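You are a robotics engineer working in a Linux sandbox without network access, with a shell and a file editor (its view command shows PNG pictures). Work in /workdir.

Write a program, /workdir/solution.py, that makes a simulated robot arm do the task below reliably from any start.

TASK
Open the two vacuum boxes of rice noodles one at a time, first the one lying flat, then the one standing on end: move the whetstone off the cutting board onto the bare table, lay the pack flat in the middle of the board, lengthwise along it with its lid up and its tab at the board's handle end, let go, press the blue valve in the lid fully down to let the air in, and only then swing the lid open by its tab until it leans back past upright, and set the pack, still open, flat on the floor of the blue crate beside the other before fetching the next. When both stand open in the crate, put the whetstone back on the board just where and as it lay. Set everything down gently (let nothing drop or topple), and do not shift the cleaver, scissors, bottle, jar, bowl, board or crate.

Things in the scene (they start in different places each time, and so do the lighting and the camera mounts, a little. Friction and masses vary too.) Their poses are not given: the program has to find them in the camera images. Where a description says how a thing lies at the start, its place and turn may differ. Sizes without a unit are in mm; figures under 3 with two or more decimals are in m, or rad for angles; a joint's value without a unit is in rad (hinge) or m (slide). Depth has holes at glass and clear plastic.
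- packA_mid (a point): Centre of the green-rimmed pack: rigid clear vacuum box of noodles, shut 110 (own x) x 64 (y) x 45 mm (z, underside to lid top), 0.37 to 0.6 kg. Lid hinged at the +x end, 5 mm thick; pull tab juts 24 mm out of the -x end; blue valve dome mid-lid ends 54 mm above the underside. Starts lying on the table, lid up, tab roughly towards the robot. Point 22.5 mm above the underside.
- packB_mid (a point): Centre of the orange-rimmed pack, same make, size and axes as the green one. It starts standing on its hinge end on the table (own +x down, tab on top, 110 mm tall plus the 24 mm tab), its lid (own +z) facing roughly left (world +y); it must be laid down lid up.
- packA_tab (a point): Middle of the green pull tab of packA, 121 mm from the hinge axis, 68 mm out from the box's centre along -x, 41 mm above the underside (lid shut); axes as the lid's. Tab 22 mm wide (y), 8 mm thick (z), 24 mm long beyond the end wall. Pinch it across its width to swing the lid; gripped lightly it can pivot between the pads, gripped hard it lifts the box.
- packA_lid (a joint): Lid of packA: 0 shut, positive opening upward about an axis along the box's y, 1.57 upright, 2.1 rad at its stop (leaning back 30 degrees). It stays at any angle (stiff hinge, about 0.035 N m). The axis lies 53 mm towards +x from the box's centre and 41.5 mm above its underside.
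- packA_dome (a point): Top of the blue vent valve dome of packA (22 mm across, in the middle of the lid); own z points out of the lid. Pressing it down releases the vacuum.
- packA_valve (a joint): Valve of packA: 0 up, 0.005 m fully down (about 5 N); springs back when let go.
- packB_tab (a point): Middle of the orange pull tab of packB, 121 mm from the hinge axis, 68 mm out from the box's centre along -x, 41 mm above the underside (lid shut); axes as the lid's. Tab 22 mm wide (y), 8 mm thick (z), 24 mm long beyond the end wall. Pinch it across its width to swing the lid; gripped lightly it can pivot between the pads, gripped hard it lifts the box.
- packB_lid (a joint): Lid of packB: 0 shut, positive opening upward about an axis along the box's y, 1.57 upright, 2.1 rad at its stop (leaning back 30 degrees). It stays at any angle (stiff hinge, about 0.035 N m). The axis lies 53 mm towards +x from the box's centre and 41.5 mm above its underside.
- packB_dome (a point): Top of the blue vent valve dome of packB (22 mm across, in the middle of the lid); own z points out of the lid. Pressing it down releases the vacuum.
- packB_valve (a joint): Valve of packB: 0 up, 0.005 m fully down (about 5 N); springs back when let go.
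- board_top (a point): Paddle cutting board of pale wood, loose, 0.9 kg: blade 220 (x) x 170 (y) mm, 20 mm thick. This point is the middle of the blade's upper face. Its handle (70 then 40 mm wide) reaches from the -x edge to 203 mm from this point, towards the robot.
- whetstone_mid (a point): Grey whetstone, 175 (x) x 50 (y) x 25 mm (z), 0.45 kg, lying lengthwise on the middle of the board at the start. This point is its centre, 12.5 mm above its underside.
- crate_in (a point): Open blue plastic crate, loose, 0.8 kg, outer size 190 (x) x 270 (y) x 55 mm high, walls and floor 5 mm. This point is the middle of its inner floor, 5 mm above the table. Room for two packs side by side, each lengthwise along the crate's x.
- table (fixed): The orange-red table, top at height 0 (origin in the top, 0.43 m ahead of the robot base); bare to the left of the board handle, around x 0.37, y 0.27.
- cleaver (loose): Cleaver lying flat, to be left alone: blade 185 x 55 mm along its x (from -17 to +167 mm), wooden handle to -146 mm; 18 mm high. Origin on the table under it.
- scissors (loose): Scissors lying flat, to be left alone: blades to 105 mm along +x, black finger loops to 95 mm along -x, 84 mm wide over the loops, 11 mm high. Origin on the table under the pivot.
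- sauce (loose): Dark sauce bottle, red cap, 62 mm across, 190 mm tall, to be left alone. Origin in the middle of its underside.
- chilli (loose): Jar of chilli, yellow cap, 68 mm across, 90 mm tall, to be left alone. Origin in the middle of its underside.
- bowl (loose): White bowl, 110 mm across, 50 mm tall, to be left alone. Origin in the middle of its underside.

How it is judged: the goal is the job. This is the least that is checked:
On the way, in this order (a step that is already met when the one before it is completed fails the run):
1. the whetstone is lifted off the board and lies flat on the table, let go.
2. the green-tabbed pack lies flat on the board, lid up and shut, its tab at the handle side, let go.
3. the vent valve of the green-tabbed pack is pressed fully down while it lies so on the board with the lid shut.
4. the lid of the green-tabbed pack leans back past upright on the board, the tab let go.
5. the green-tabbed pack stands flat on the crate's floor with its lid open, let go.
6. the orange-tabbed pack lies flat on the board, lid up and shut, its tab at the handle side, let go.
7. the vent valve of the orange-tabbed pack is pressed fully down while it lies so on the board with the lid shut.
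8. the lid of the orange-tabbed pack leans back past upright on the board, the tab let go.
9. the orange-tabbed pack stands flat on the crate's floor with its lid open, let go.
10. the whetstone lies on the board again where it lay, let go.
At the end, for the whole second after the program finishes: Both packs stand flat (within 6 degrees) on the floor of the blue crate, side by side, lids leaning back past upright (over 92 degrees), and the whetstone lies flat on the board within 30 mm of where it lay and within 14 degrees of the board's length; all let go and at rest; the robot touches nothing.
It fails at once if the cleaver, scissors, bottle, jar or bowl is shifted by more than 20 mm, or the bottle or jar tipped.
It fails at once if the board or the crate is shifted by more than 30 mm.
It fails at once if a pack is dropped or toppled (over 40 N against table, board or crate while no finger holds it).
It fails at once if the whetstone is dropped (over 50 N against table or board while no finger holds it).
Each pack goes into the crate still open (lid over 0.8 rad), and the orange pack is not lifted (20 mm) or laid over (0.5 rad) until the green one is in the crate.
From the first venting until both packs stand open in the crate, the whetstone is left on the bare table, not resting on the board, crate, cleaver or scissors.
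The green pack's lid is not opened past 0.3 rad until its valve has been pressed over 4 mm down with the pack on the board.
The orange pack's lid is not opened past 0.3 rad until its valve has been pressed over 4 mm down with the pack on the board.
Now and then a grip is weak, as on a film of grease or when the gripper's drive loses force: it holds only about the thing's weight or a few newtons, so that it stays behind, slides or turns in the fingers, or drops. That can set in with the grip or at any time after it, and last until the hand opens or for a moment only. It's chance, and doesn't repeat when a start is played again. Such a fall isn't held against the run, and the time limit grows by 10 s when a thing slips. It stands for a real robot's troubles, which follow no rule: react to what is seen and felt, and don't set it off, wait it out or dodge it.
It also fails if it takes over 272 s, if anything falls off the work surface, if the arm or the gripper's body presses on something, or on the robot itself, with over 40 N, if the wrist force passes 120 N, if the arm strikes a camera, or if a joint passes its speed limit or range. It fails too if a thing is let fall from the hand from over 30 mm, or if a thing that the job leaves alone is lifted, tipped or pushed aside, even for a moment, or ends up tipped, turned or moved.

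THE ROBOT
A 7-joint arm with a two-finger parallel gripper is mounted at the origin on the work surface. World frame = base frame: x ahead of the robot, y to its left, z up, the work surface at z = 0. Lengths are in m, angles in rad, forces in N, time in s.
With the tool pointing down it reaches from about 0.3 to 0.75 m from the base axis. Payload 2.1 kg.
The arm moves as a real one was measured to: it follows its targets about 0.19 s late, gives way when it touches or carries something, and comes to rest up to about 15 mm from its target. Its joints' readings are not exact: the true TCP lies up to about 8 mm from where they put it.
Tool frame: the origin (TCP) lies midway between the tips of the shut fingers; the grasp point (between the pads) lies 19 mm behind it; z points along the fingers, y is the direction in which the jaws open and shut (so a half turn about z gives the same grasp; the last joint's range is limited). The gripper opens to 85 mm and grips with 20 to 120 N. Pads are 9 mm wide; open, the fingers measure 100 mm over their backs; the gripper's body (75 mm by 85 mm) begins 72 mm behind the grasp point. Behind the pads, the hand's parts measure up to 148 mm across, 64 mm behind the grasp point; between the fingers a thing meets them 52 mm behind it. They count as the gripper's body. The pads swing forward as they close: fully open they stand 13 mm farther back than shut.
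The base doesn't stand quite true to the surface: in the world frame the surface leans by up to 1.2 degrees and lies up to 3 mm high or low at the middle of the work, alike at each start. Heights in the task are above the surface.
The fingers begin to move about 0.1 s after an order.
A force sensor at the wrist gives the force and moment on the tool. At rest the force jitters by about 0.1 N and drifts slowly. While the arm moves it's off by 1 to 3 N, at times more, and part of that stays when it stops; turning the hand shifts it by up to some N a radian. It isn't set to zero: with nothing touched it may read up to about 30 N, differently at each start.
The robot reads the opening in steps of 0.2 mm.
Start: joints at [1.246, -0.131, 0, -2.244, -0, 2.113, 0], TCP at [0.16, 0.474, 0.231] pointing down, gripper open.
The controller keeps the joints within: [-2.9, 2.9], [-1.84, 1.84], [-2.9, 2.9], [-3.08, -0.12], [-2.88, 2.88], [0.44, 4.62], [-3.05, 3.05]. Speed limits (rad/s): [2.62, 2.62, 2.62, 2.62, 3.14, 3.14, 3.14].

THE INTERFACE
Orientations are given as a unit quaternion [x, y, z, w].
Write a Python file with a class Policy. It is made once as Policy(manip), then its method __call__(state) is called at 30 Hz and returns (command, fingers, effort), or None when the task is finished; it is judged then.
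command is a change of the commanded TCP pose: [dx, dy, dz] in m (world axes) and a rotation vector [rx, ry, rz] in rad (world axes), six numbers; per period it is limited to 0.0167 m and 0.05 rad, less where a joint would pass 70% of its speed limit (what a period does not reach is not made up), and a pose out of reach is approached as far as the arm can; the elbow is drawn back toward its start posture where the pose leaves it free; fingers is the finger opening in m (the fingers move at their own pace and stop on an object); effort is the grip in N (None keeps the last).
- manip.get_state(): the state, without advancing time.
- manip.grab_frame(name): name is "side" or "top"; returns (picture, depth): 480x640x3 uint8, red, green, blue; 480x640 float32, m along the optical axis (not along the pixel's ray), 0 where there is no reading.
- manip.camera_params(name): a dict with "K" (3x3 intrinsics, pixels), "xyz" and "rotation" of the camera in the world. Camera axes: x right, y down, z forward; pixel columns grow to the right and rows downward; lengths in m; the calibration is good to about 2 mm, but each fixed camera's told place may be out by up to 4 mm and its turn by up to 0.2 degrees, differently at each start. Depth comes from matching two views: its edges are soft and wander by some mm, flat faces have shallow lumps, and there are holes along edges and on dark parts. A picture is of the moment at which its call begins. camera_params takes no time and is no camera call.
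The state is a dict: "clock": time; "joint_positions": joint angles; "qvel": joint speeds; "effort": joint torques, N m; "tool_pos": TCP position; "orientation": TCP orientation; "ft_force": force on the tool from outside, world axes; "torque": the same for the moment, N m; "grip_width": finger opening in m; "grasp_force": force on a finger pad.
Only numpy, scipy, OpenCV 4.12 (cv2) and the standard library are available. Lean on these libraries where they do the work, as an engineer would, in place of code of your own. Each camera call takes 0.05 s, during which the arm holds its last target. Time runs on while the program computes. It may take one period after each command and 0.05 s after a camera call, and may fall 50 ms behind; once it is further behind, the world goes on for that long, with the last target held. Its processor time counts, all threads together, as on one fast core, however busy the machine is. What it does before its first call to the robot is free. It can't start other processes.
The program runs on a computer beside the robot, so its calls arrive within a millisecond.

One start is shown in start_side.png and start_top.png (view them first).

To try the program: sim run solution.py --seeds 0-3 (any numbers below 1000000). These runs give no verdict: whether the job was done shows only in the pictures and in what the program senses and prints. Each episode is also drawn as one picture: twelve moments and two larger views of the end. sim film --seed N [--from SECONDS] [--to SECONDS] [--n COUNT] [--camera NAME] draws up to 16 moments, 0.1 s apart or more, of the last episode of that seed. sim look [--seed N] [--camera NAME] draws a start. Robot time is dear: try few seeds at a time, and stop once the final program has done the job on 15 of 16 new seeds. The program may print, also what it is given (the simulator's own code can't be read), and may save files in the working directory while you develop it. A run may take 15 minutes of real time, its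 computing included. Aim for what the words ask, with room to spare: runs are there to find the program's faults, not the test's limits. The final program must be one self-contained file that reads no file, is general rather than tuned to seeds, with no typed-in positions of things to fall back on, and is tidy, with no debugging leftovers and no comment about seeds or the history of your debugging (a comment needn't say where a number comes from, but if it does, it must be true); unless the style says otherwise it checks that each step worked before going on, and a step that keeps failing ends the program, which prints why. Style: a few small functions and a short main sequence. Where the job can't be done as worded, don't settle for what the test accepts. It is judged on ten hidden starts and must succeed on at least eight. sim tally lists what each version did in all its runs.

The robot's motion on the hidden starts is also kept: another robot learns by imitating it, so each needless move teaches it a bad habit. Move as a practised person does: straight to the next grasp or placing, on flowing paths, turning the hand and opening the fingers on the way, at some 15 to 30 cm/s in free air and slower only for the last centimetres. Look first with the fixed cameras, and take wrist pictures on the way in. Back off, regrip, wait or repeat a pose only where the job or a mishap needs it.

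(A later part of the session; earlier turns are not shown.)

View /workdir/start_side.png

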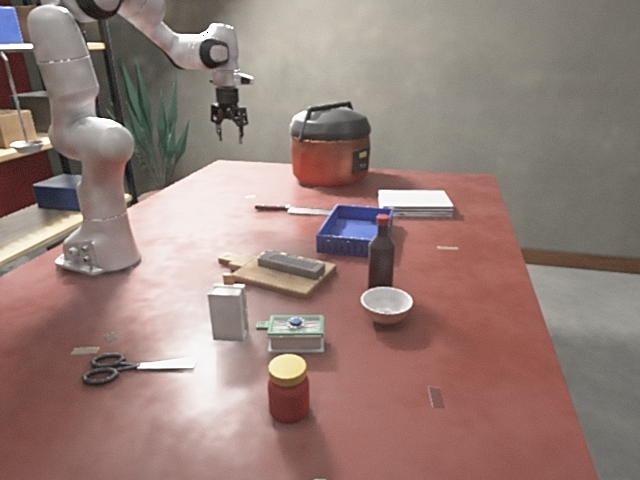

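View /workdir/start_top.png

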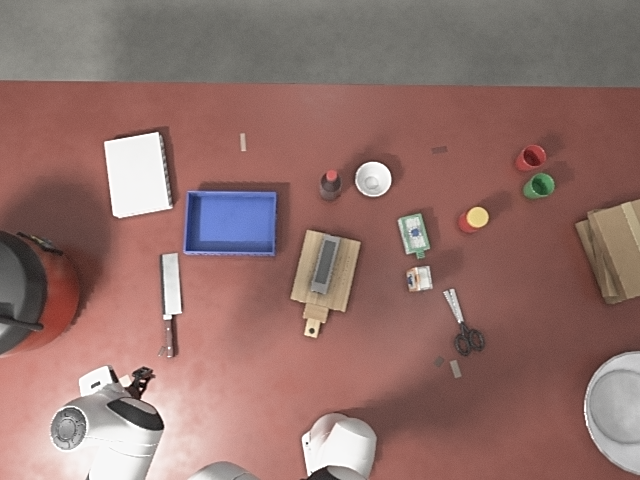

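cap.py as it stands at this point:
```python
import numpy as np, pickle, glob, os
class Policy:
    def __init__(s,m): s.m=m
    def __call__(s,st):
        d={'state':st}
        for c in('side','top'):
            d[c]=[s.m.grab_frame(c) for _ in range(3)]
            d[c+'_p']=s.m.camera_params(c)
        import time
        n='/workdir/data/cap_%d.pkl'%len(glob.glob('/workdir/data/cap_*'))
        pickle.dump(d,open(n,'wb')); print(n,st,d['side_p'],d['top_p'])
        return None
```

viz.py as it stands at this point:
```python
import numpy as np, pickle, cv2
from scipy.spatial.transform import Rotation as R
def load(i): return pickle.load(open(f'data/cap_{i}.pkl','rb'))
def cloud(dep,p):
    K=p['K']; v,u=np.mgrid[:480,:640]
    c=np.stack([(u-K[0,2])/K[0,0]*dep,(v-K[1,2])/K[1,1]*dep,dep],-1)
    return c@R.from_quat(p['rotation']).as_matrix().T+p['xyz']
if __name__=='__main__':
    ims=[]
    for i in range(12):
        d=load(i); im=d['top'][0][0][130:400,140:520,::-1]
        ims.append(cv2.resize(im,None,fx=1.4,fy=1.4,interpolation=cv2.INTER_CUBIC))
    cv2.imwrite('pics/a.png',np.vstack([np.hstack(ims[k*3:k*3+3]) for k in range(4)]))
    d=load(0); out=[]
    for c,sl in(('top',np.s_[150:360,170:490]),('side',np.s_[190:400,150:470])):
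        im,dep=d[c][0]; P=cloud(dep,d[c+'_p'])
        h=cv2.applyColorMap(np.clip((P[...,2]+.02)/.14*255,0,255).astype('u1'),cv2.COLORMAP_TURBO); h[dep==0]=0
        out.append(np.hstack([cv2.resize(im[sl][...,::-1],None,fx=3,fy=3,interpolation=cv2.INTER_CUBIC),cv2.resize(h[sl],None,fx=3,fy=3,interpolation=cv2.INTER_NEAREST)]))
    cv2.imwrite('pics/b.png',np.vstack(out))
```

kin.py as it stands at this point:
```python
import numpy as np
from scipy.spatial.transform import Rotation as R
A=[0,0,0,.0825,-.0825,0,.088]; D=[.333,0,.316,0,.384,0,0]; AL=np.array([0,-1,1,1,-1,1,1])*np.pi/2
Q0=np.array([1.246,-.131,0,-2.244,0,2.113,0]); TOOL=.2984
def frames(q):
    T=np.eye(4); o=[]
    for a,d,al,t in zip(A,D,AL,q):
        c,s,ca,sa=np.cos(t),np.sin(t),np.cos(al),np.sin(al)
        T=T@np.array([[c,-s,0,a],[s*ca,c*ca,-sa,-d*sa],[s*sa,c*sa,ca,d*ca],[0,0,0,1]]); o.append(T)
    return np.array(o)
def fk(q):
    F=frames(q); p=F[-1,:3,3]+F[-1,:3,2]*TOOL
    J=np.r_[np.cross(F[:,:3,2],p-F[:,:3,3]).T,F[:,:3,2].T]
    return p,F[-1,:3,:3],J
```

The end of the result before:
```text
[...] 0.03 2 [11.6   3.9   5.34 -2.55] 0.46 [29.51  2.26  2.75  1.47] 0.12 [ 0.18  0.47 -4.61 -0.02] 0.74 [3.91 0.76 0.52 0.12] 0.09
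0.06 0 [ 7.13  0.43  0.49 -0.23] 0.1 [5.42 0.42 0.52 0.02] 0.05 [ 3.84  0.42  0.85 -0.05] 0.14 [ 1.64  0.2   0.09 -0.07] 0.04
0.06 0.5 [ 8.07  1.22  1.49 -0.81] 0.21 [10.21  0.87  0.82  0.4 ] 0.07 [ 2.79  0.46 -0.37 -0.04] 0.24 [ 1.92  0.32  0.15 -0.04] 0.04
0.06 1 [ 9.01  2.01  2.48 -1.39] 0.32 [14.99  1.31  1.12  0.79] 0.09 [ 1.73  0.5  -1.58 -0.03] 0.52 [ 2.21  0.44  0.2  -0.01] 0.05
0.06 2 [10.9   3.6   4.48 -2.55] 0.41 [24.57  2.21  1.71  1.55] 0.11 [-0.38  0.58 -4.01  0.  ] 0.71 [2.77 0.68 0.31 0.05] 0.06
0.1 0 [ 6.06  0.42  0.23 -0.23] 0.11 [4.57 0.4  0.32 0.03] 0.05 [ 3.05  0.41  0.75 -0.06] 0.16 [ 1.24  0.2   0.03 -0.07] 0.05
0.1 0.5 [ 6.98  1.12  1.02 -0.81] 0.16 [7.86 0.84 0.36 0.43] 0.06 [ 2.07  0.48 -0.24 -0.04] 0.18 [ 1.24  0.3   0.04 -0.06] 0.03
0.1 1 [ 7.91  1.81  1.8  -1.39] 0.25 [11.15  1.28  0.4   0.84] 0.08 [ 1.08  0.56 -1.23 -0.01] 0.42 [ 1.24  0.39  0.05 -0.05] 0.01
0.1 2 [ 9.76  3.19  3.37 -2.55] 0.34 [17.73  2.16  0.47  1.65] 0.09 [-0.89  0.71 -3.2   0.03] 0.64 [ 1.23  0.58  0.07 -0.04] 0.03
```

```bash
cd /workdir; for s in $(seq 12 27); do sim run cap.py --seeds $s >/dev/null; done
cat > p1.py <<'E'
"""Open two vacuum boxes on a cutting board and stand them, open, in a crate.

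Poses are 4x4 matrices in the table frame (the world frame levelled on the table top).
A thing's origin is the middle of its underside.  The steps are generators that yield
one command per control period.
"""
from collections import Counter, deque
from itertools import product

import cv2
import numpy as np
from scipy.ndimage import gaussian_filter1d
from scipy.optimize import least_squares, minimize
from scipy.spatial import cKDTree
from scipy.spatial.transform import Rotation

# ---------------------------------------------------------------- geometry


def pose(x=0.0, y=0.0, z=0.0, yaw=0.0, pitch=0.0, roll=0.0):
    T = np.eye(4)
    T[:3, :3] = Rotation.from_euler("ZYX", [yaw, pitch, roll]).as_matrix()
    T[:3, 3] = x, y, z
    return T


def from_quat(xyz, quat):
    T = pose(*xyz)
    T[:3, :3] = Rotation.from_quat(quat).as_matrix()
    return T


def apply(T, points):
    return np.asarray(points) @ T[:3, :3].T + T[:3, 3]


def heading(T):
    """Yaw of a pose, taken from its y axis so that it holds at any pitch."""
    return np.arctan2(-T[0, 1], T[1, 1])


def difference(A, B):
    """Shift and rotation vector that lead from pose B to pose A."""
    return np.r_[A[:3, 3] - B[:3, 3], cv2.Rodrigues(A[:3, :3] @ B[:3, :3].T)[0].ravel()]


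def nudged(T, change):
    """Pose T after a shift and a rotation vector, both in table axes."""
    out = T.copy()
    out[:3, 3] += change[:3]
    out[:3, :3] = cv2.Rodrigues(np.asarray(change[3:], float))[0] @ T[:3, :3]
    return out


def raised(T, height):
    return pose(z=height) @ T


def box_points(low, high, step=0.012):
    axes = [np.linspace(a, b, int((b - a) / step) + 2) for a, b in zip(low, high)]
    return np.array(list(product(*axes)))


inv = np.linalg.inv

BOARD_TOP, CRATE_FLOOR, CRATE_RIM = 0.020, 0.005, 0.055
STONE_BOX = (-0.0875, -0.025, 0), (0.0875, 0.025, 0.025)
BODY_BOX = (-0.055, -0.032, 0), (0.055, 0.032, 0.040)
LID_BOX = (-0.055, -0.032, 0.040), (0.055, 0.032, 0.045)
TAB_BOX = (-0.079, -0.011, 0.037), (-0.055, 0.011, 0.045)
DOME_BOX = (-0.010, -0.010, 0.045), (0.010, 0.010, 0.052)
HINGE, PACK_MIDDLE = pose(0.053, 0, 0.0415), pose(z=0.0225)
PACK_CORNERS = box_points(BODY_BOX[0], LID_BOX[1], 1.0)


def lid_frame(angle):
    """Carries points of the shut lid to where they are at this lid angle."""
    return HINGE @ pose(pitch=angle) @ inv(HINGE)


def resting(T, level):
    """A pack's pose, moved up or down until it touches a surface at this height."""
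    return raised(T, level - apply(T, PACK_CORNERS)[:, 2].min())


# ---------------------------------------------------------------- seeing

WORK_MIDDLE = np.array([0.5, 0.0, 0.0])


def in_reach(points):
    x, y = points[..., 0], points[..., 1]
    return (x > 0.2) & (x < 0.9) & (abs(y) < 0.62)


def levelling(plane):
    """The transform that brings the plane (slope in x, slope in y, height) to z = 0."""
    tilt = pose(pitch=np.arctan(plane[0]), roll=-np.arctan(plane[1]))
    return pose(*WORK_MIDDLE) @ tilt @ pose(*-WORK_MIDDLE[:2], -plane[2])


class Camera:
    """A fixed camera and its latest picture."""

    def __init__(self, manip, name):
        self.manip, self.name = manip, name
        told = manip.camera_params(name)
        self.K, self.T = told["K"], from_quat(told["xyz"], told["rotation"])
        v, u = np.mgrid[:480, :640]
        self.rays = (np.dstack([u, v, np.ones_like(u)]) @ inv(self.K).T).astype(np.float32)

    def snap(self):
        self.rgb, self.depth = self.manip.grab_frame(self.name)

    def points(self, where=np.s_[:]):
        return apply(self.T, self.rays[where] * self.depth[where][..., None])

    def at_height(self, where, z):
        """Where the rays of these pixels meet the height z."""
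        rays = self.rays[where] @ self.T[:3, :3].T
        return self.T[:3, 3] + rays * ((z - self.T[2, 3]) / rays[..., 2:])

    def window(self, points, border, step=1):
        """The part of the picture that holds these points."""
        seen = apply(inv(self.T), points) @ self.K.T
        uv = seen[:, :2] / seen[:, 2:]
        u0, v0 = np.maximum(uv.min(0) - border, 0).astype(int)
        u1, v1 = np.maximum(uv.max(0) + border, 0).astype(int)
        return np.s_[v0:v1:step, u0:u1:step]

    def level(self):
        """Fit the table's plane, make it z = 0 for this camera, and return it."""
        points = self.points(np.s_[::3, ::3])
        points = points[in_reach(points) & (abs(points[..., 2]) < 0.03)]
        terms = np.c_[points[:, :2] - WORK_MIDDLE[:2], np.ones(len(points))]
        on_table = np.ones(len(points), bool)
        for tolerance in (0.010, 0.006, 0.005):
            plane = np.linalg.lstsq(terms[on_table], points[on_table, 2], rcond=None)[0]
            on_table = abs(points[:, 2] - terms @ plane) < tolerance
        self.T = levelling(plane) @ self.T
        return plane


class Mishap(Exception):
    """A step did not work; the scene has to be looked at afresh."""


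def height_map(top):
    """Height above the table for each pixel of the top camera; 0 in holes and out of reach."""
    points = top.points()
    height = np.where((top.depth > 0) & in_reach(points), points[..., 2], 0)
    return cv2.medianBlur(height.astype(np.float32), 3)


def eroded_to(mask, pixels):
    disc = cv2.getStructuringElement(cv2.MORPH_ELLIPSE, (pixels, pixels))
    return cv2.morphologyEx(mask.astype(np.uint8), cv2.MORPH_OPEN, disc)


def find_rectangle(top, mask, z, size, name):
    """(x, y, yaw) of the outline in the mask that best matches a rectangle at height z."""
    size, found = np.array(size), []
    for outline in cv2.findContours(mask.astype(np.uint8), cv2.RETR_EXTERNAL, cv2.CHAIN_APPROX_NONE)[0]:
        xy = top.at_height((outline[:, 0, 1], outline[:, 0, 0]), z)[:, :2]
        middle, sides, degrees = cv2.minAreaRect(xy.astype(np.float32))
        for turn, sides in ((0, sides), (90, sides[::-1])):
            found.append((abs(sides - size).max(), xy, [*middle, np.radians(degrees + turn)]))
    misfit, xy, guess = min(found, key=lambda f: f[0], default=(np.inf, None, None))
    if misfit > 0.035:
        raise Mishap(f"cannot see the {name}")

    def off_edge(p):
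        return (abs((xy - p[:2]) @ pose(yaw=p[2])[:2, :2]) - size / 2).max(1) - p[3]

    x, y, yaw, _ = least_squares(off_edge, [*guess, 0], loss="soft_l1", f_scale=0.002).x
    return x, y, (yaw + np.pi / 2) % np.pi - np.pi / 2


def is_blue(rgb):
    return rgb[..., 2].astype(int) - rgb[..., 0] > 25


def find_board(top, height):
    blade = eroded_to((height > 0.010) & (height < 0.06) & ~is_blue(top.rgb), 29)
    x, y, yaw = find_rectangle(top, blade, BOARD_TOP, (0.22, 0.17), "board")
    return pose(x, y, BOARD_TOP, yaw)


def find_crate(top, height):
    blue = is_blue(top.rgb) & in_reach(top.at_height(np.s_[:], 0))
    x, y, yaw = find_rectangle(top, eroded_to(blue, 5), CRATE_RIM * 0.8, (0.19, 0.27), "crate")
    return pose(x, y, CRATE_FLOOR, yaw)


def pack_score(views, T, lid):
    """How well a pack at pose T explains the depth pictures: its clear parts should be
    holes, and its rim, tab and valve should lie at the measured depth."""
    score = 0.0
    to_body, to_lid = inv(T), inv(T @ lid_frame(lid))
    for camera_pose, rays, depth in views:
        nearest = np.full(len(depth), 9, np.float32)
        clear = np.zeros(len(depth), bool)
        for frame, boxes in ((to_body, [BODY_BOX]), (to_lid, [LID_BOX, TAB_BOX, DOME_BOX])):
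            M = (frame @ camera_pose).astype(np.float32)
            eye, along = M[:3, 3:], M[:3, :3] @ rays
            per_length = 1 / (along + 1e-12)
            for box in boxes:
                a, b = (np.float32(box)[..., None] - eye) * per_length
                enter = np.minimum(a, b).max(0)
                hit = (enter < np.maximum(a, b).min(0)) & (enter < nearest)
                nearest[hit] = enter[hit]
                clear[hit] = box is BODY_BOX
                if box is LID_BOX:
                    x, y = abs(eye[:2] + along[:2, hit] * enter[hit])
                    clear[hit] = (x < 0.047) & (y < 0.024) & (np.hypot(x, y) > 0.017)
        hit = nearest < 9
        hole, beyond, clear = depth[hit] == 0, (depth - nearest)[hit], clear[hit]
        hidden = ~hole & (beyond < -0.02)
        agrees = np.where(clear, hole, ~hole & (beyond < 0.02))
        score += np.sum(np.where(agrees, 1.0, -1.0) * np.where(clear, 1.0, 0.6) * ~hidden)
    return score


def pack_views(cameras, T, reach, step=1):
    """The pixels of each camera within this reach of a pack's middle."""
    corners = (T @ PACK_MIDDLE)[:3, 3] + box_points([-reach] * 3, [reach] * 3, 1.0)
    windows = [(camera, camera.window(corners, 0, step)) for camera in cameras]
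    return [(c.T, c.rays[w].reshape(-1, 3).T.copy(), c.depth[w].ravel()) for c, w in windows]
E
cat > t6.py <<'E'
from p1 import *
import viz,time,pickle
np.set_printoptions(precision=3,suppress=True,linewidth=160)
class M:
    def __init__(s,d): s.d=d
    def camera_params(s,n): return s.d[n+'_p']
    def grab_frame(s,n): return s.d[n][0]
def cams(d):
    o=[]
    for n in('top','side'):
        c=Camera(M(d),n); c.snap(); c.level(); o.append(c)
    return o
xyy=lambda T:np.array([T[0,3],T[1,3],heading(T)])
if __name__=='__main__':
  acc=np.zeros((2,90,50)); side=np.zeros((2,90,40))
  for i in range(28):
    top,sd=cams(viz.load(i)); h=height_map(top)
    b=find_board(top,h); c=find_crate(top,h); s=find_rectangle(top,eroded_to((h>.033)&(h<.06),7),.045,(.175,.05),'s')
    P=top.points(); bt=P[(h>.17)&(h<.21)&(P[...,0]>.55)].mean(0)
    hole=cv2.blur(((top.depth==0)&in_reach(top.at_height(np.s_[:],0))&(top.at_height(np.s_[:],0)[...,1]<0)).astype('f4'),(21,21)); bl=[]
    for k in range(2):
        _,_,_,(u,v)=cv2.minMaxLoc(hole); bl.append((v,u)); cv2.circle(hole,(u,v),24,0,-1)
    o=[]
    for stand in(0,1):
        mk=lambda p:resting(pose(p[0],p[1],0,p[2],stand*np.pi/2)@inv(PACK_MIDDLE),0)
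        G=[[*top.at_height(w,.03+.04*stand)[:2],y+stand*np.pi/2] for w in bl for y in np.arange(-.6,.7,.3)]
        g=max(G,key=lambda p:pack_score(pack_views([top,sd],mk(p),.075,2),mk(p),0)); r=[]
        for cam in(top,sd):
            V=pack_views([cam],mk(g),.075); t0=time.time()
            f=minimize(lambda p:-pack_score(V,mk(p),0),g,method='Nelder-Mead',options=dict(initial_simplex=np.r_[[g],g+np.diag([.008,.008,.15])],xatol=1e-3,fatol=2)); g=f.x; r.append(f.x)
            if not stand and cam is sd:
                w=cam.window(apply(mk(g),PACK_CORNERS),20); L=apply(inv(mk(g)),cam.at_height(w,.045)).reshape(-1,3); H=(cam.depth[w]==0).ravel()
                I=((L[:,:2]+[.09,.05])/.002).astype(int); m=(I>=0).all(1)&(I<[90,50]).all(1); np.add.at(acc[0],tuple(I[m].T),H[m]); np.add.at(acc[1],tuple(I[m].T),1)
        o+=[r[0],((r[1]-r[0])*[1e3,1e3,57]).round(1),int(f.fun)]
    print(i,'B',xyy(b),'S',(np.array(s)-xyy(b)),'C',xyy(c),'bot',apply(inv(b),bt)[:2],*o,f.nfev,round(time.time()-t0,3))
  cv2.imwrite('pics/a.png',cv2.resize((acc[0]/acc[1].clip(1)*255).astype('u1').T,None,fx=10,fy=10,interpolation=0))
E
python3 t6.py
```

View /workdir/pics/a.png

```text
0 B [ 0.533 -0.036 -0.384] S [0.02  0.003 0.022] C [ 0.68   0.208 -0.152] bot [0.2   0.093] [ 0.622 -0.259 -0.379] [-3.5  0.9  1.4] -1158 [ 0.46  -0.231  1.411] [-5.   2.2  5.7] -1838 69 0.028
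1 B [ 0.499 -0.003  0.092] S [-0.002 -0.001 -0.071] C [0.647 0.23  0.038] bot [ 0.271 -0.017] [ 0.453 -0.267  0.142] [ 4.4 -9.3 -0.1] -1513 [ 0.606 -0.244  1.554] [ 4.3 -7.7  3.8] -2032 68 0.029
2 B [ 0.515  0.028 -0.203] S [ 0.007  0.005 -0.071] C [ 0.592  0.282 -0.193] bot [0.233 0.01 ] [ 0.599 -0.205 -0.255] [-4.3  7.7 -0.7] -1397 [ 0.432 -0.23   1.599] [-6.1  6.6 10. ] -1805 77 0.033
3 B [ 0.47  -0.066 -0.19 ] S [-0.015  0.002 -0.096] C [ 0.649  0.252 -0.098] bot [0.266 0.099] [ 0.637 -0.239 -0.015] [ 0.8  5.8 -0. ] -1427 [ 0.549 -0.329  1.951] [ 0.7  5.8 -0.1] -2354 71 0.034
4 B [ 0.503  0.006 -0.226] S [ 0.007 -0.004 -0.088] C [ 0.608  0.296 -0.049] bot [0.171 0.079] [ 0.492 -0.268 -0.055] [ 2.4 -0.4  1.7] -1378 [ 0.619 -0.218  1.438] [1.6 2.2 4.8] -1855 73 0.025
5 B [ 0.536  0.04  -0.174] S [-0.018  0.    -0.125] C [ 0.633  0.28  -0.176] bot [0.186 0.013] [ 0.636 -0.184 -0.193] [-0.9  3.4  0.8] -1308 [ 0.503 -0.221  1.892] [-0.5  2.7  0.2] -1847 56 0.021
6 B [ 0.493 -0.007 -0.175] S [ 0.02   0.001 -0.038] C [ 0.58   0.278 -0.005] bot [0.185 0.074] [ 0.605 -0.178  0.341] [ 2.6  5.4 -0.4] -1156 [ 0.53  -0.288  1.885] [ 1.9  6.7 -0.2] -2060 71 0.027
7 B [ 0.475 -0.016 -0.251] S [ 0.014 -0.003 -0.025] C [0.587 0.291 0.232] bot [0.27 0.12] [ 0.624 -0.229 -0.482] [-2.   3.2 -0.1] -1437 [ 0.463 -0.262  1.647] [-3.2  3.4  6.4] -1951 64 0.024
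8 B [ 0.471  0.025 -0.029] S [-0.001 -0.004 -0.006] C [ 0.605  0.274 -0.116] bot [0.265 0.029] [ 0.654 -0.179  0.279] [ 0.5 -1.7 -0. ] -1234 [ 0.456 -0.231  1.33 ] [-2.1 -0.5 -8.8] -1730 73 0.026
9 B [0.498 0.    0.039] S [0.011 0.012 0.064] C [0.585 0.315 0.031] bot [0.197 0.03 ] [ 0.606 -0.195 -0.406] [-7.8  4.2 -0.1] -1320 [ 0.493 -0.298  1.799] [-8.6  2.7  3. ] -2137 70 0.031
10 B [ 0.527  0.009 -0.247] S [-0.003 -0.01   0.062] C [ 0.585  0.276 -0.112] bot [0.216 0.053] [ 0.485 -0.264 -0.118] [-0.9  6.6  0.2] -1456 [ 0.666 -0.234  1.862] [0.2 8.3 0.4] -1919 62 0.023
11 B [ 0.495  0.007 -0.283] S [-0.009  0.012 -0.079] C [0.555 0.324 0.224] bot [0.189 0.068] [ 0.468 -0.234  0.117] [ 6.4 -2.1 -0. ] -1291 [ 0.596 -0.281  1.646] [ 6.7 -1.3 -1.8] -1965 67 0.026
12 B [ 0.5   -0.024 -0.38 ] S [-0.005 -0.004 -0.061] C [0.584 0.315 0.129] bot [0.173 0.164] [ 0.56  -0.311  0.018] [-4.6  1.7  0.9] -1439 [ 0.694 -0.168  1.636] [-5.3  2.7  0.3] -1774 72 0.025
13 B [ 0.545 -0.033 -0.232] S [-0.012  0.014 -0.076] C [ 0.641  0.244 -0.262] bot [0.17  0.075] [ 0.567 -0.234  0.421] [-5.2  1.8 -0.4] -1270 [ 0.69  -0.203  1.496] [-4.7  2.9 -0.3] -1928 78 0.031
14 B [0.517 0.026 0.086] S [0.008 0.003 0.008] C [ 0.577  0.339 -0.067] bot [ 0.204 -0.01 ] [ 0.552 -0.25  -0.228] [ 0.1 -0.2 -1. ] -1473 [ 0.689 -0.18   1.553] [ 0.6  0.2 -0.5] -1852 65 0.026
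15 B [ 0.522  0.027 -0.314] S [ 0.007 -0.01  -0.029] C [ 0.555  0.3   -0.195] bot [0.181 0.04 ] [ 0.483 -0.221  0.49 ] [0.3 1.  0.5] -1227 [ 0.688 -0.204  1.948] [ 0.1  1.  -2.3] -1935 57 0.021
16 B [ 0.476  0.026 -0.056] S [ 0.008 -0.014  0.105] C [0.616 0.322 0.359] bot [0.247 0.003] [ 0.423 -0.233  0.333] [ 3.8 -2.8 -0.9] -1215 [ 0.581 -0.253  1.884] [ 3.  -1.  -0.5] -1659 66 0.025
17 B [ 0.488 -0.023 -0.249] S [-0.011 -0.002  0.028] C [ 0.559  0.235 -0.191] bot [0.223 0.119] [ 0.515 -0.304  0.211] [ 4.5 -6.2  0.1] -1294 [ 0.658 -0.148  1.295] [ 2.7 -5.9  5.1] -1738 75 0.024
18 B [ 0.494  0.018 -0.195] S [ 0.015 -0.001  0.018] C [ 0.642  0.288 -0.192] bot [0.24  0.058] [ 0.441 -0.369  0.057] [-0.9  3.3 -0.3] -1888 [ 0.653 -0.229  1.288] [-2.2  3.6 -1.3] -1967 69 0.025
19 B [ 0.473 -0.032 -0.377] S [0.    0.006 0.004] C [ 0.62   0.242 -0.409] bot [0.211 0.19 ] [ 0.519 -0.286 -0.003] [-4.  -1.6  0.2] -1591 [ 0.665 -0.252  1.534] [-3.8 -1.2  1.9] -1968 72 0.027
20 B [ 0.516 -0.048 -0.185] S [-0.003 -0.01   0.116] C [0.581 0.245 0.115] bot [0.191 0.079] [ 0.622 -0.246 -0.241] [ 3.   0.2 -0. ] -1536 [ 0.456 -0.284  1.681] [0.3 1.  5.1] -2049 62 0.024
21 B [ 0.512 -0.052 -0.232] S [ 0.002 -0.014  0.079] C [ 0.643  0.232 -0.154] bot [0.2   0.106] [ 0.551 -0.255  0.043] [-4.6 -4.6  0.5] -1500 [ 0.681 -0.231  1.334] [-5.6 -3.4  6.4] -2059 70 0.026
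22 B [ 0.504 -0.053 -0.083] S [0.004 0.013 0.061] C [ 0.617  0.278 -0.067] bot [0.215 0.06 ] [ 0.443 -0.275 -0.31 ] [ 0.3 -0.4 -1.1] -1488 [ 0.698 -0.17   1.865] [ 0.   1.6 -0.6] -1797 66 0.022
23 B [ 0.513 -0.039 -0.283] S [ 0.013  0.006 -0.08 ] C [ 0.582  0.3   -0.145] bot [0.201 0.152] [ 0.456 -0.309 -0.174] [-1.9  0.1  0.3] -1532 [ 0.675 -0.219  1.431] [-4.5  1.3  3.8] -1944 61 0.022
24 B [ 0.493 -0.024 -0.061] S [ 0.008  0.003 -0.111] C [0.642 0.231 0.041] bot [0.221 0.052] [ 0.631 -0.207 -0.042] [ 3.3 -9.3  0.4] -1257 [ 0.517 -0.277  1.587] [ 1.7 -9.3  5.6] -2096 68 0.029
25 B [ 0.471 -0.073 -0.205] S [-0.021 -0.002  0.071] C [0.592 0.305 0.094] bot [0.19  0.134] [ 0.632 -0.243  0.474] [ 4.   4.9 -0.6] -1371 [ 0.426 -0.29   1.439] [ 0.9  5.7 -8.7] -1975 78 0.033
26 B [0.479 0.045 0.134] S [ 0.011  0.005 -0.069] C [ 0.626  0.307 -0.187] bot [ 0.233 -0.02 ] [ 0.461 -0.28  -0.063] [ 6.  -1.7  1.3] -1568 [ 0.641 -0.179  1.352] [ 4.8 -1.5  3.7] -1887 72 0.026
27 B [ 0.514 -0.034 -0.244] S [ 0.018  0.004 -0.094] C [0.607 0.328 0.21 ] bot [0.179 0.153] [ 0.452 -0.331 -0.44 ] [-6.9  6.1  0.5] -1587 [ 0.685 -0.15   1.447] [-5.4  7.  -0.1] -1758 69 0.023
```

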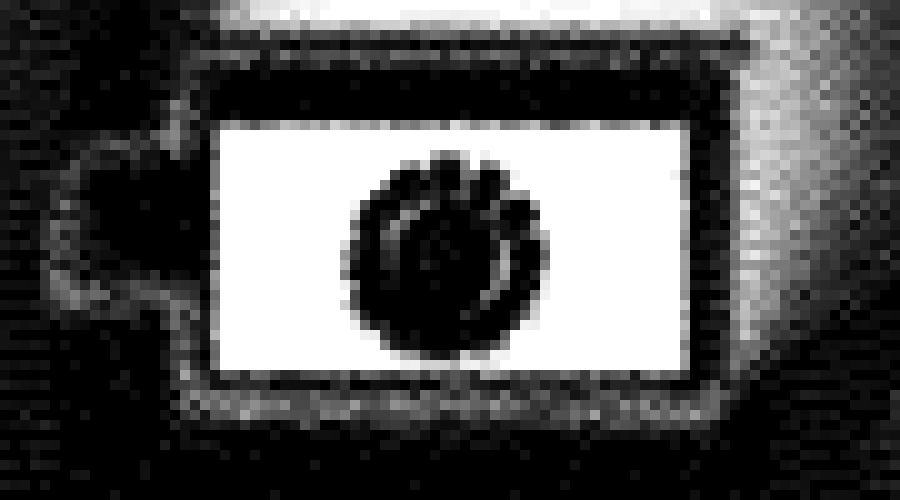

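```bash
cd /workdir; sed -i 's/(x < 0.047) & (y < 0.024) & (np.hypot(x, y) > 0.017)/(x < 0.0475) \& (y < 0.0245) \& (np.hypot(x, y) > 0.0195)/' p1.py
cat >> kin.py <<'E'
VM=np.array([2.62]*4+[3.14]*3)*.7/30; KN=.022*np.array([0,1,1,1,1,1,0])
LO=np.array([-2.9,-1.84,-2.9,-3.08,-2.88,.44,-3.05]); HI=np.array([2.9,1.84,2.9,-.12,2.88,4.62,3.05])
def ikstep(q,tp,tR):
    n=q.copy()
    for it in range(3):
        p,M,J=fk(n); e=np.r_[tp-p,R.from_matrix(tR@M.T).as_rotvec()]
        Ji=J.T@np.linalg.inv(J@J.T+1e-4*np.eye(6)); n=np.clip(n+Ji@e+((np.eye(7)-Ji@J)@(KN*(Q0-n)) if it==0 else 0),LO,HI)
    s=np.max(abs(n-q)/VM); return q+(n-q)/max(1,s),s
E
cat > t7.py <<'E'
from t6 import *; import kin
DOWN=pose(roll=np.pi)
def hand(w):
    S=[(0,s*(w/2+.004),-z,.006) for s in(-1,1) for z in(.01,.03,.05)]+[(0,s*y,-z,.021) for s in(-1,1) for y,z in((.053,.085),(.05,.115))]
    return np.array(S+[(0,0,-.105,.034),(0,0,-.15,.04),(0,0,-.18,.04),(0,0,-.215,.046),(0,0,-.25,.046),(.03,.053,-.208,.028),(.053,.03,-.208,.028),(0,0,-.3,.06),(0,0,-.35,.06)])
def run(q,A,B,T):
    d=difference(B,A); o=[];S=0
    for u in np.linspace(0,1,int(T*30)):
        X=nudged(A,d*u*u*(3-2*u)); q,s=kin.ikstep(q,X[:3,3],X[:3,:3]); o.append(q); S=max(S,s)
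    return np.array(o),S
np.set_printoptions(precision=2)
for i in (0,4,12,13,14,15,17,19,22,23,26,27):
    top,sd=cams(viz.load(i)); h=height_map(top); b=find_board(top,h); P=top.points()
    ob=P[(h>.012)&(P[...,0]>.55)&(top.depth>0)]
    hole=cv2.blur(((top.depth==0)&in_reach(top.at_height(np.s_[:],0))&(top.at_height(np.s_[:],0)[...,1]<0)).astype('f4'),(21,21)); bl=[]
    for k in range(2):
        _,_,_,(u,v)=cv2.minMaxLoc(hole); bl.append((v,u)); cv2.circle(hole,(u,v),24,0,-1)
    mk=lambda p:resting(pose(p[0],p[1],0,p[2],np.pi/2)@inv(PACK_MIDDLE),0)
    g=max([[*top.at_height(w,.07)[:2],y+np.pi/2] for w in bl for y in np.arange(-.6,.7,.3)],key=lambda p:pack_score(pack_views([top,sd],mk(p),.075,2),mk(p),0)); V=pack_views([top],mk(g),.075)
    g=minimize(lambda p:-pack_score(V,mk(p),0),g,method='Nelder-Mead',options=dict(initial_simplex=np.r_[[g],g+np.diag([.008,.008,.15])],xatol=1e-3,fatol=2)).x
    B=mk(g); ob=ob[np.linalg.norm(ob[:,:2]-g[:2],axis=1)>.06]; ob=ob[np.linalg.norm(ob[:,:2]-[.55,-.25],axis=1)>.11]; tree=cKDTree(ob); print(i,g,heading(b).round(2))
    for be in(25,35,45,55,65):
        G=pose(z=.022,pitch=-np.radians(be))@DOWN@pose(z=.019-(0.012 if be>40 else 0)); H=hand(.085); pick=B@G
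        cl=(tree.query(apply(pick,H[:,:3]))[0]-H[:,3]).min()
        q=kin.Q0; p,M,_=kin.fk(q); X=np.eye(4);X[:3,:3]=M;X[:3,3]=p; C=pose(.6,.25,.1)@DOWN
        q=run(q,X,C,4)[0][-1]; o1,s1=run(q,C,pick,3.5); o2,s2=run(o1[-1],pick,raised(b@G,.03),3); o3,_=run(o2[-1],raised(b@G,.03),b@G,1.5); o4,s4=run(o3[-1],b@G,raised(b@DOWN,.07),2)
        print('   ',be,'clr %.0f'%(cl*1e3),o1[-1],o3[-1],np.array([s1,s2,s4]),'err %.0f'%(1e3*np.linalg.norm(kin.fk(o3[-1])[0]-(b@G)[:3,3])))
E
python3 t7.py
```

```text
0 [ 0.46 -0.23  1.42] -0.38
    25 clr 22 [ 0.37  0.56 -0.4  -2.23 -1.13  2.09 -0.49] [ 0.59  0.35 -0.72 -2.56 -0.69  3.28  1.04] [0.26 0.51 0.55] err 0
    35 clr 50 [ 0.27  0.45 -0.38 -2.28 -1.11  2.22 -0.57] [-0.18  0.28  0.06 -2.38 -2.21  2.94  2.43] [0.26 4.07 2.82] err 0
    45 clr 86 [ 0.18  0.34 -0.34 -2.33 -1.03  2.33 -0.71] [-0.09  0.23  0.07 -2.5  -2.47  2.72  2.75] [0.25 7.33 7.48] err 0
    55 clr 100 [ 0.07  0.27 -0.32 -2.36 -0.92  2.46 -0.89] [ 0.    0.24  0.05 -2.59 -2.56  2.45  2.93] [ 0.27 14.89 11.  ] err 0
    65 clr 112 [-0.04  0.23 -0.29 -2.39 -0.71  2.57 -1.13] [ 0.66  0.9  -0.35 -2.63  0.59  4.38  0.48] [0.3  2.65 1.69] err 0
4 [ 0.62 -0.22  1.42] -0.23
    25 clr -39 [ 0.35  0.9  -0.42 -1.63 -0.87  1.99 -0.79] [ 0.77  0.32 -0.81 -2.68 -0.58  3.37  0.85] [0.26 0.67 0.65] err 0
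    35 clr -10 [ 0.28  0.79 -0.38 -1.7  -0.82  2.11 -0.86] [ 0.9   0.46 -0.8  -2.78 -0.12  3.68  0.6 ] [0.26 3.46 0.43] err 0
    45 clr 35 [ 0.2   0.69 -0.32 -1.76 -0.73  2.19 -0.97] [ 0.88  0.57 -0.67 -2.84  0.13  3.97  0.52] [0.27 5.25 0.87] err 0
    55 clr 59 [ 0.1   0.63 -0.27 -1.8  -0.62  2.28 -1.1 ] [ 0.62  0.7  -0.34 -2.79  0.36  4.3   0.39] [0.29 1.03 5.58] err 0
    65 clr 62 [-0.02  0.58 -0.21 -1.82 -0.46  2.35 -1.27] [ 0.43  0.88 -0.13 -2.7   0.46  4.61  0.31] [ 0.32  0.64 10.55] err 0
12 [ 0.69 -0.17  1.63] -0.38
    25 clr -22 [ 0.42  0.98 -0.45 -1.51 -0.92  2.09 -0.88] [ 0.83  0.36 -0.96 -2.63 -0.87  3.34  1.24] [0.28 0.65 0.72] err 0
    35 clr -20 [ 0.34  0.88 -0.39 -1.57 -0.85  2.18 -0.97] [ 1.    0.51 -0.92 -2.78 -0.11  3.62  0.74] [0.29 1.29 0.41] err 0
    45 clr 11 [ 0.26  0.79 -0.33 -1.61 -0.74  2.25 -1.09] [ 1.01  0.62 -0.78 -2.83  0.2   3.88  0.65] [0.3  1.87 0.6 ] err 0
    55 clr 35 [ 0.15  0.73 -0.26 -1.63 -0.61  2.31 -1.25] [ 0.82  0.74 -0.49 -2.79  0.48  4.17  0.54] [0.32 0.87 2.15] err 0
    65 clr 40 [ 0.03  0.7  -0.18 -1.62 -0.45  2.34 -1.42] [ 0.61  0.89 -0.24 -2.7   0.64  4.47  0.45] [0.34 0.6  6.92] err 0
13 [ 0.69 -0.2   1.49] -0.23
    25 clr -32 [ 0.35  1.05 -0.44 -1.36 -0.82  1.97 -0.92] [ 0.33  0.32 -0.37 -2.58 -0.11  3.31  0.34] [0.29 0.42 0.31] err 0
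    35 clr -28 [ 0.28  0.95 -0.38 -1.43 -0.76  2.08 -1.  ] [ 0.44  0.42 -0.42 -2.66  0.04  3.63  0.29] [0.29 0.48 0.42] err 0
    45 clr -11 [ 0.2   0.85 -0.32 -1.49 -0.67  2.15 -1.1 ] [ 0.43  0.51 -0.36 -2.72  0.16  3.94  0.26] [0.29 0.61 0.55] err 0
    55 clr 13 [ 0.1   0.79 -0.26 -1.52 -0.55  2.22 -1.22] [ 0.28  0.68 -0.17 -2.69  0.27  4.27  0.2 ] [0.31 0.52 1.56] err 0
    65 clr 44 [-0.01  0.74 -0.18 -1.54 -0.41  2.26 -1.37] [ 0.09  0.86  0.02 -2.6   0.31  4.58  0.09] [0.33 0.61 6.35] err 0
14 [ 0.69 -0.18  1.56] 0.09
    25 clr -30 [ 0.39  1.01 -0.44 -1.45 -0.86  2.02 -0.89] [-0.06  0.26  0.11 -2.68  0.03  3.37 -0.08] [0.28 0.53 0.32] err 0
    35 clr -24 [ 0.32  0.91 -0.39 -1.52 -0.8   2.12 -0.97] [ 0.01  0.35  0.01 -2.75 -0.06  3.71 -0.  ] [0.28 0.42 0.44] err 0
    45 clr -8 [ 0.24  0.81 -0.32 -1.56 -0.7   2.19 -1.08] [-0.07  0.47  0.09 -2.8  -0.03  4.05 -0.06] [0.29 0.54 0.57] err 0
    55 clr 17 [ 0.14  0.75 -0.26 -1.59 -0.58  2.26 -1.22] [-0.25  0.69  0.25 -2.77 -0.03  4.39 -0.2 ] [0.31 1.19 0.72] err 0
    65 clr 49 [ 0.02  0.71 -0.18 -1.6  -0.43  2.3  -1.38] [-0.56  1.    0.49 -2.69 -0.13  4.62 -0.52] [0.33 3.38 7.5 ] err 10
15 [ 0.69 -0.2   1.95] -0.31
    25 clr -12 [ 0.43  0.83 -0.54 -1.82 -1.36  2.44 -0.68] [ 0.77  0.35 -0.8  -2.55 -0.95  3.26  1.33] [0.29 0.55 0.61] err 0
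    35 clr -0 [ 0.33  0.76 -0.49 -1.83 -1.23  2.55 -0.87] [ 0.12  0.26 -0.1  -2.42 -2.18  2.94  2.48] [0.3  6.44 2.92] err 0
    45 clr 15 [ 0.23  0.67 -0.41 -1.86 -1.04  2.61 -1.12] [ 1.12  0.63 -0.78 -2.77  0.24  3.81  0.65] [0.32 1.3  0.5 ] err 0
    55 clr 35 [ 0.09  0.63 -0.3  -1.84 -0.78  2.63 -1.42] [ 0.83  0.71 -0.4  -2.72  0.56  4.12  0.43] [0.35 0.57 1.49] err 0
    65 clr 54 [-0.05  0.62 -0.18 -1.79 -0.52  2.58 -1.71] [ 0.56  0.86 -0.12 -2.62  0.68  4.46  0.31] [0.39 0.58 7.67] err 0
17 [ 0.66 -0.15  1.29] -0.25
    25 clr -34 [ 0.37  1.11 -0.38 -1.21 -0.67  1.7  -0.89] [ 0.74  0.3  -0.85 -2.73 -0.54  3.4   0.78] [0.27 0.76 0.7 ] err 0
    35 clr -30 [ 0.32  0.98 -0.33 -1.34 -0.63  1.83 -0.91] [ 0.79  0.43 -0.75 -2.82 -0.1   3.72  0.51] [0.26 2.93 0.44] err 0
    45 clr -21 [ 0.25  0.86 -0.28 -1.44 -0.57  1.94 -0.96] [ 0.77  0.55 -0.63 -2.88  0.1   4.03  0.48] [0.26 4.47 3.1 ] err 0
    55 clr 4 [ 0.17  0.77 -0.23 -1.53 -0.49  2.06 -1.03] [ 0.56  0.72 -0.36 -2.83  0.3   4.36  0.41] [0.27 1.26 8.36] err 0
    65 clr 36 [ 0.07  0.69 -0.17 -1.6  -0.38  2.16 -1.13] [ 0.53  0.93 -0.28 -2.75  0.42  4.62  0.46] [ 0.29  0.65 10.05] err 0
19 [ 0.67 -0.25  1.51] -0.38
    25 clr -10 [ 0.31  0.97 -0.46 -1.52 -0.91  2.09 -0.87] [ 0.09  0.2  -0.3  -2.53 -1.83  3.12  2.02] [0.28 0.89 1.33] err 0
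    35 clr 24 [ 0.23  0.88 -0.41 -1.58 -0.84  2.19 -0.97] [ 0.05  0.17 -0.14 -2.54 -2.4   2.93  2.67] [0.28 9.01 7.41] err 0
    45 clr 77 [ 0.15  0.78 -0.34 -1.62 -0.73  2.26 -1.1 ] [ 1.02  0.62 -0.79 -2.91  0.18  3.95  0.67] [0.3  4.95 1.12] err 0
    55 clr 94 [ 0.04  0.73 -0.28 -1.64 -0.6   2.32 -1.25] [ 0.76  0.73 -0.43 -2.86  0.47  4.26  0.54] [0.32 0.98 6.32] err 0
    65 clr 94 [-0.07  0.69 -0.2  -1.64 -0.43  2.34 -1.43] [ 0.58  0.91 -0.22 -2.76  0.62  4.55  0.49] [ 0.34  0.64 11.25] err 0
22 [ 0.7  -0.17  1.87] -0.08
    25 clr -14 [ 0.46  0.88 -0.5  -1.72 -1.17  2.33 -0.77] [-0.13  0.24 -0.   -2.71 -0.08  3.39  0.04] [0.28 0.47 0.32] err 0
    35 clr -17 [ 0.37  0.79 -0.45 -1.75 -1.07  2.43 -0.92] [ 0.05  0.35 -0.2  -2.78 -0.15  3.74  0.12] [0.3  0.38 0.95] err 0
    45 clr -14 [ 0.27  0.71 -0.37 -1.78 -0.92  2.48 -1.12] [-0.01  0.47 -0.12 -2.83 -0.08  4.08  0.06] [0.31 0.42 2.21] err 0
    55 clr -13 [ 0.14  0.67 -0.28 -1.76 -0.72  2.52 -1.36] [-0.25  0.68  0.12 -2.79 -0.02  4.43 -0.1 ] [0.34 0.52 0.73] err 0
    65 clr 13 [ 0.01  0.65 -0.17 -1.73 -0.5   2.49 -1.61] [-0.76  1.04  0.53 -2.71 -0.12  4.62 -0.57] [ 0.38  1.57 14.39] err 21
23 [ 0.67 -0.22  1.44] -0.28
    25 clr -26 [ 0.32  1.04 -0.43 -1.38 -0.81  1.95 -0.91] [ 0.51  0.3  -0.58 -2.67 -0.25  3.35  0.52] [0.28 0.47 0.31] err 0
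    35 clr -4 [ 0.25  0.94 -0.38 -1.46 -0.75  2.06 -0.98] [ 0.61  0.41 -0.59 -2.75  0.    3.67  0.4 ] [0.28 0.88 0.43] err 0
    45 clr 39 [ 0.18  0.83 -0.32 -1.51 -0.66  2.13 -1.07] [ 0.59  0.52 -0.49 -2.8   0.17  3.98  0.37] [0.29 1.04 0.98] err 0
    55 clr 80 [ 0.08  0.77 -0.26 -1.55 -0.55  2.21 -1.19] [ 0.41  0.69 -0.26 -2.76  0.32  4.31  0.3 ] [0.3  0.55 5.21] err 0
    65 clr 82 [-0.03  0.72 -0.19 -1.58 -0.41  2.26 -1.34] [ 0.25  0.88 -0.09 -2.67  0.39  4.62  0.24] [0.33 0.63 9.69] err 0
26 [ 0.64 -0.18  1.5 ] 0.13
    25 clr -14 [ 0.41  0.91 -0.42 -1.61 -0.88  2.   -0.81] [-0.04  0.21  0.12 -2.79 -0.01  3.43 -0.05] [0.26 0.93 0.33] err 0
    35 clr -6 [ 0.33  0.81 -0.37 -1.67 -0.83  2.11 -0.88] [ 0.11  0.32 -0.05 -2.85 -0.1   3.78  0.02] [0.27 0.43 2.96] err 0
    45 clr 21 [ 0.25  0.71 -0.32 -1.73 -0.74  2.19 -0.99] [-0.03  0.47  0.08 -2.9  -0.04  4.14 -0.07] [ 0.28  0.71 13.42] err 0
    55 clr 46 [ 0.15  0.64 -0.26 -1.76 -0.62  2.28 -1.12] [-0.27  0.73  0.3  -2.85 -0.04  4.49 -0.26] [ 0.29  4.01 11.98] err 0
    65 clr 66 [ 0.03  0.6  -0.19 -1.79 -0.47  2.34 -1.29] [-0.96  1.3   0.76 -2.79 -0.23  4.62 -1.03] [0.32 6.77 2.34] err 14
27 [ 0.69 -0.15  1.45] -0.24
    25 clr -39 [ 0.4   1.08 -0.41 -1.3  -0.75  1.85 -0.91] [ 0.45  0.29 -0.51 -2.67 -0.19  3.36  0.42] [0.28 0.45 0.31] err 0
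    35 clr -34 [ 0.33  0.96 -0.36 -1.39 -0.7   1.97 -0.96] [ 0.55  0.4  -0.54 -2.75 -0.01  3.68  0.36] [0.28 0.8  0.43] err 0
    45 clr 7 [ 0.26  0.86 -0.3  -1.46 -0.63  2.05 -1.04] [ 0.55  0.52 -0.46 -2.8   0.13  4.    0.34] [0.28 1.   0.96] err 0
    55 clr 31 [ 0.17  0.78 -0.24 -1.52 -0.53  2.14 -1.14] [ 0.39  0.69 -0.26 -2.77  0.27  4.33  0.29] [0.29 0.56 4.88] err 0
    65 clr 53 [ 0.06  0.72 -0.17 -1.56 -0.41  2.21 -1.26] [ 0.27  0.88 -0.13 -2.68  0.35  4.62  0.25] [0.31 0.62 8.81] err 1
```

```bash
cd /workdir; cat > t8.py <<'E'
from t6 import *; import kin
DOWN=pose(roll=np.pi)
def plan(start,way):
    P=[start]
    for T,v in way:
        d=difference(T,P[-1]); n=int(np.ceil(30*max(np.linalg.norm(d[:3])/v,np.linalg.norm(d[3:])/1.1,.01))); A=P[-1]
        P+=[nudged(A,d*k/n) for k in range(1,n+1)]
    P=np.array([P[0]]*6+P+[P[-1]]*6); S=gaussian_filter1d(P,3,axis=0,mode='nearest',truncate=2)
    u,_,vt=np.linalg.svd(S[:,:3,:3]); S[:,:3,:3]=u@vt; return S
def run(q,P):
    o=[];S=0
    for X in P:
        q,s=kin.ikstep(q,X[:3,3],X[:3,:3]); o.append(q); S=max(S,s)
    return np.array(o),S
np.set_printoptions(precision=2)
rng=np.random.default_rng(0); p,M,_=kin.fk(kin.Q0); X=np.eye(4);X[:3,:3]=M;X[:3,3]=p; C=pose(.6,.25,.1)@DOWN; qc=run(kin.Q0,plan(X,[(C,.2)]))[0][-1]
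cases=[(pose(rng.uniform(.46,.55),rng.uniform(-.08,.05),.02,rng.uniform(-.4,.15)),resting(pose(rng.uniform(.43,.7),rng.uniform(-.32,-.15),0,rng.uniform(1.25,2),np.pi/2)@inv(PACK_MIDDLE),0)) for _ in range(25)]
for be in(10,20,30,40,50,60):
  for back in(0,1):
    res=[]
    for b,B in cases:
        G=pose(z=.022,pitch=-np.radians(be))@DOWN@pose(z=.019-(0.012 if be>40 else 0)); pick=B@G; place=b@G
        o1,s1=run(qc,plan(C,[(pick@pose(z=-.06),.25),(pick,.08),(pick,.08)]))
        m=.4*pick[:3,3]+.6*place[:3,3]; mid=pose(m[0],m[1],.1,np.arctan2(m[1],m[0]),-.1)@DOWN
        o2,s2=run(o1[-1],np.r_[plan(pick,[(raised(pick,.04),.15),(mid,.25),(raised(place,.03),.2),(place,.03)]),[place]*20])
        up=place@pose(z=-.04); m=up[:3,3]
        via=[(pose(m[0],m[1],.09,np.arctan2(m[1],m[0]),-.45)@DOWN,.2)] if back and be>30 else []
        o3,s3=run(o2[-1],plan(place,[(up,.15)]+via+[(raised(b@DOWN,.07),.2)]))
        o=np.r_[o2,o3]; res.append([s1,s2,s3,abs(o[len(o2)//2:,4]).max(),abs(o[:,2]).max(),o[:,3].min(),o[:,5].max()])
    res=np.array(res); print(be,back,'bad',(res[:,:3]>1).sum(0),'max',res.max(0),'q4',res[:,5].min().round(2),'med',np.median(res,0))
E
python3 t8.py
python3 - <<'E'
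from viz import *
log,pics=pickle.load(open('data/sysid_0.pkl','rb'))
for d in pics[1:]:
    s=d['state']; P=cloud(d['side'][0][1],d['side_p']).reshape(-1,3); L=R.from_quat(s['orientation']).inv().apply(P-s['tool_pos'])
    r=np.hypot(L[:,0],L[:,1]); M=L[(r>.06)&(r<.095)&(L[:,2]<-.19)&(L[:,2]>-.23)]
    if len(M): print(len(M),np.percentile(M,[2,50,98],axis=0).round(3).T.tolist())
E
```

```text
10 0 bad [1 1 0] max [26.57  2.3   0.63  0.21  1.09 -2.4   2.97] q4 -2.68 med [ 0.45  0.41  0.61  0.1   0.53 -2.55  2.91]
10 1 bad [1 1 0] max [26.57  2.3   0.63  0.21  1.09 -2.4   2.97] q4 -2.68 med [ 0.45  0.41  0.61  0.1   0.53 -2.55  2.91]
20 0 bad [1 4 5] max [10.08  2.    3.16  1.1   0.66 -2.51  3.28] q4 -2.81 med [ 0.44  0.64  0.84  0.44  0.49 -2.66  3.18]
20 1 bad [1 4 5] max [10.08  2.    3.16  1.1   0.66 -2.51  3.28] q4 -2.81 med [ 0.44  0.64  0.84  0.44  0.49 -2.66  3.18]
30 0 bad [ 0 22 16] max [ 0.67 22.9  37.37  2.55  1.38 -2.63  3.63] q4 -2.92 med [ 0.48  9.54  1.82  0.73  0.8  -2.73  3.49]
30 1 bad [ 0 22 16] max [ 0.67 22.9  37.37  2.55  1.38 -2.63  3.63] q4 -2.92 med [ 0.48  9.54  1.82  0.73  0.8  -2.73  3.49]
40 0 bad [ 0 24 21] max [ 0.69 29.76 64.11  2.75  2.25 -2.62  4.06] q4 -2.99 med [ 0.42 13.73  9.95  0.6   0.81 -2.79  3.82]
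40 1 bad [ 0 24 24] max [ 0.69 29.76 64.54  2.75  2.25 -2.64  4.06] q4 -3.0 med [ 0.42 13.73  6.21  0.51  0.63 -2.81  3.82]
50 0 bad [ 0 25 24] max [ 0.62 45.9  67.61  2.88  1.29 -2.62  4.39] q4 -3.05 med [ 0.41 22.33 12.67  0.64  0.66 -2.83  4.05]
50 1 bad [ 0 25 24] max [ 0.62 45.9  72.53  2.88  1.26 -2.62  4.39] q4 -3.07 med [ 0.41 22.33  9.17  0.54  0.66 -2.85  4.16]
60 0 bad [ 0 25 23] max [ 0.48 55.66 64.3   2.88  1.43 -2.71  4.62] q4 -3.05 med [ 0.43 15.64 12.61  0.58  0.65 -2.84  4.29]
60 1 bad [ 0 25 24] max [ 0.48 55.66 65.09  2.88  1.43 -2.71  4.62] q4 -3.08 med [ 0.43 15.64 11.37  0.52  0.73 -2.87  4.3 ]
497 [[0.013, 0.047, 0.075], [0.029, 0.061, 0.082], [-0.225, -0.213, -0.194]]
460 [[0.013, 0.047, 0.074], [0.028, 0.062, 0.081], [-0.224, -0.213, -0.195]]
485 [[0.013, 0.048, 0.076], [0.019, 0.061, 0.079], [-0.226, -0.215, -0.195]]
484 [[0.017, 0.05, 0.075], [0.024, 0.061, 0.08], [-0.227, -0.216, -0.195]]
457 [[0.014, 0.047, 0.075], [0.022, 0.062, 0.081], [-0.226, -0.215, -0.194]]
317 [[-0.053, 0.064, 0.078], [0.007, 0.033, 0.075], [-0.225, -0.216, -0.2]]
109 [[0.012, 0.025, 0.076], [-0.062, 0.065, 0.075], [-0.221, -0.21, -0.198]]
366 [[0.013, 0.045, 0.072], [0.015, 0.063, 0.08], [-0.225, -0.212, -0.199]]
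878 [[0.015, 0.049, 0.08], [0.021, 0.061, 0.08], [-0.225, -0.214, -0.196]]
432 [[0.003, 0.061, 0.078], [0.015, 0.041, 0.075], [-0.222, -0.203, -0.196]]
```

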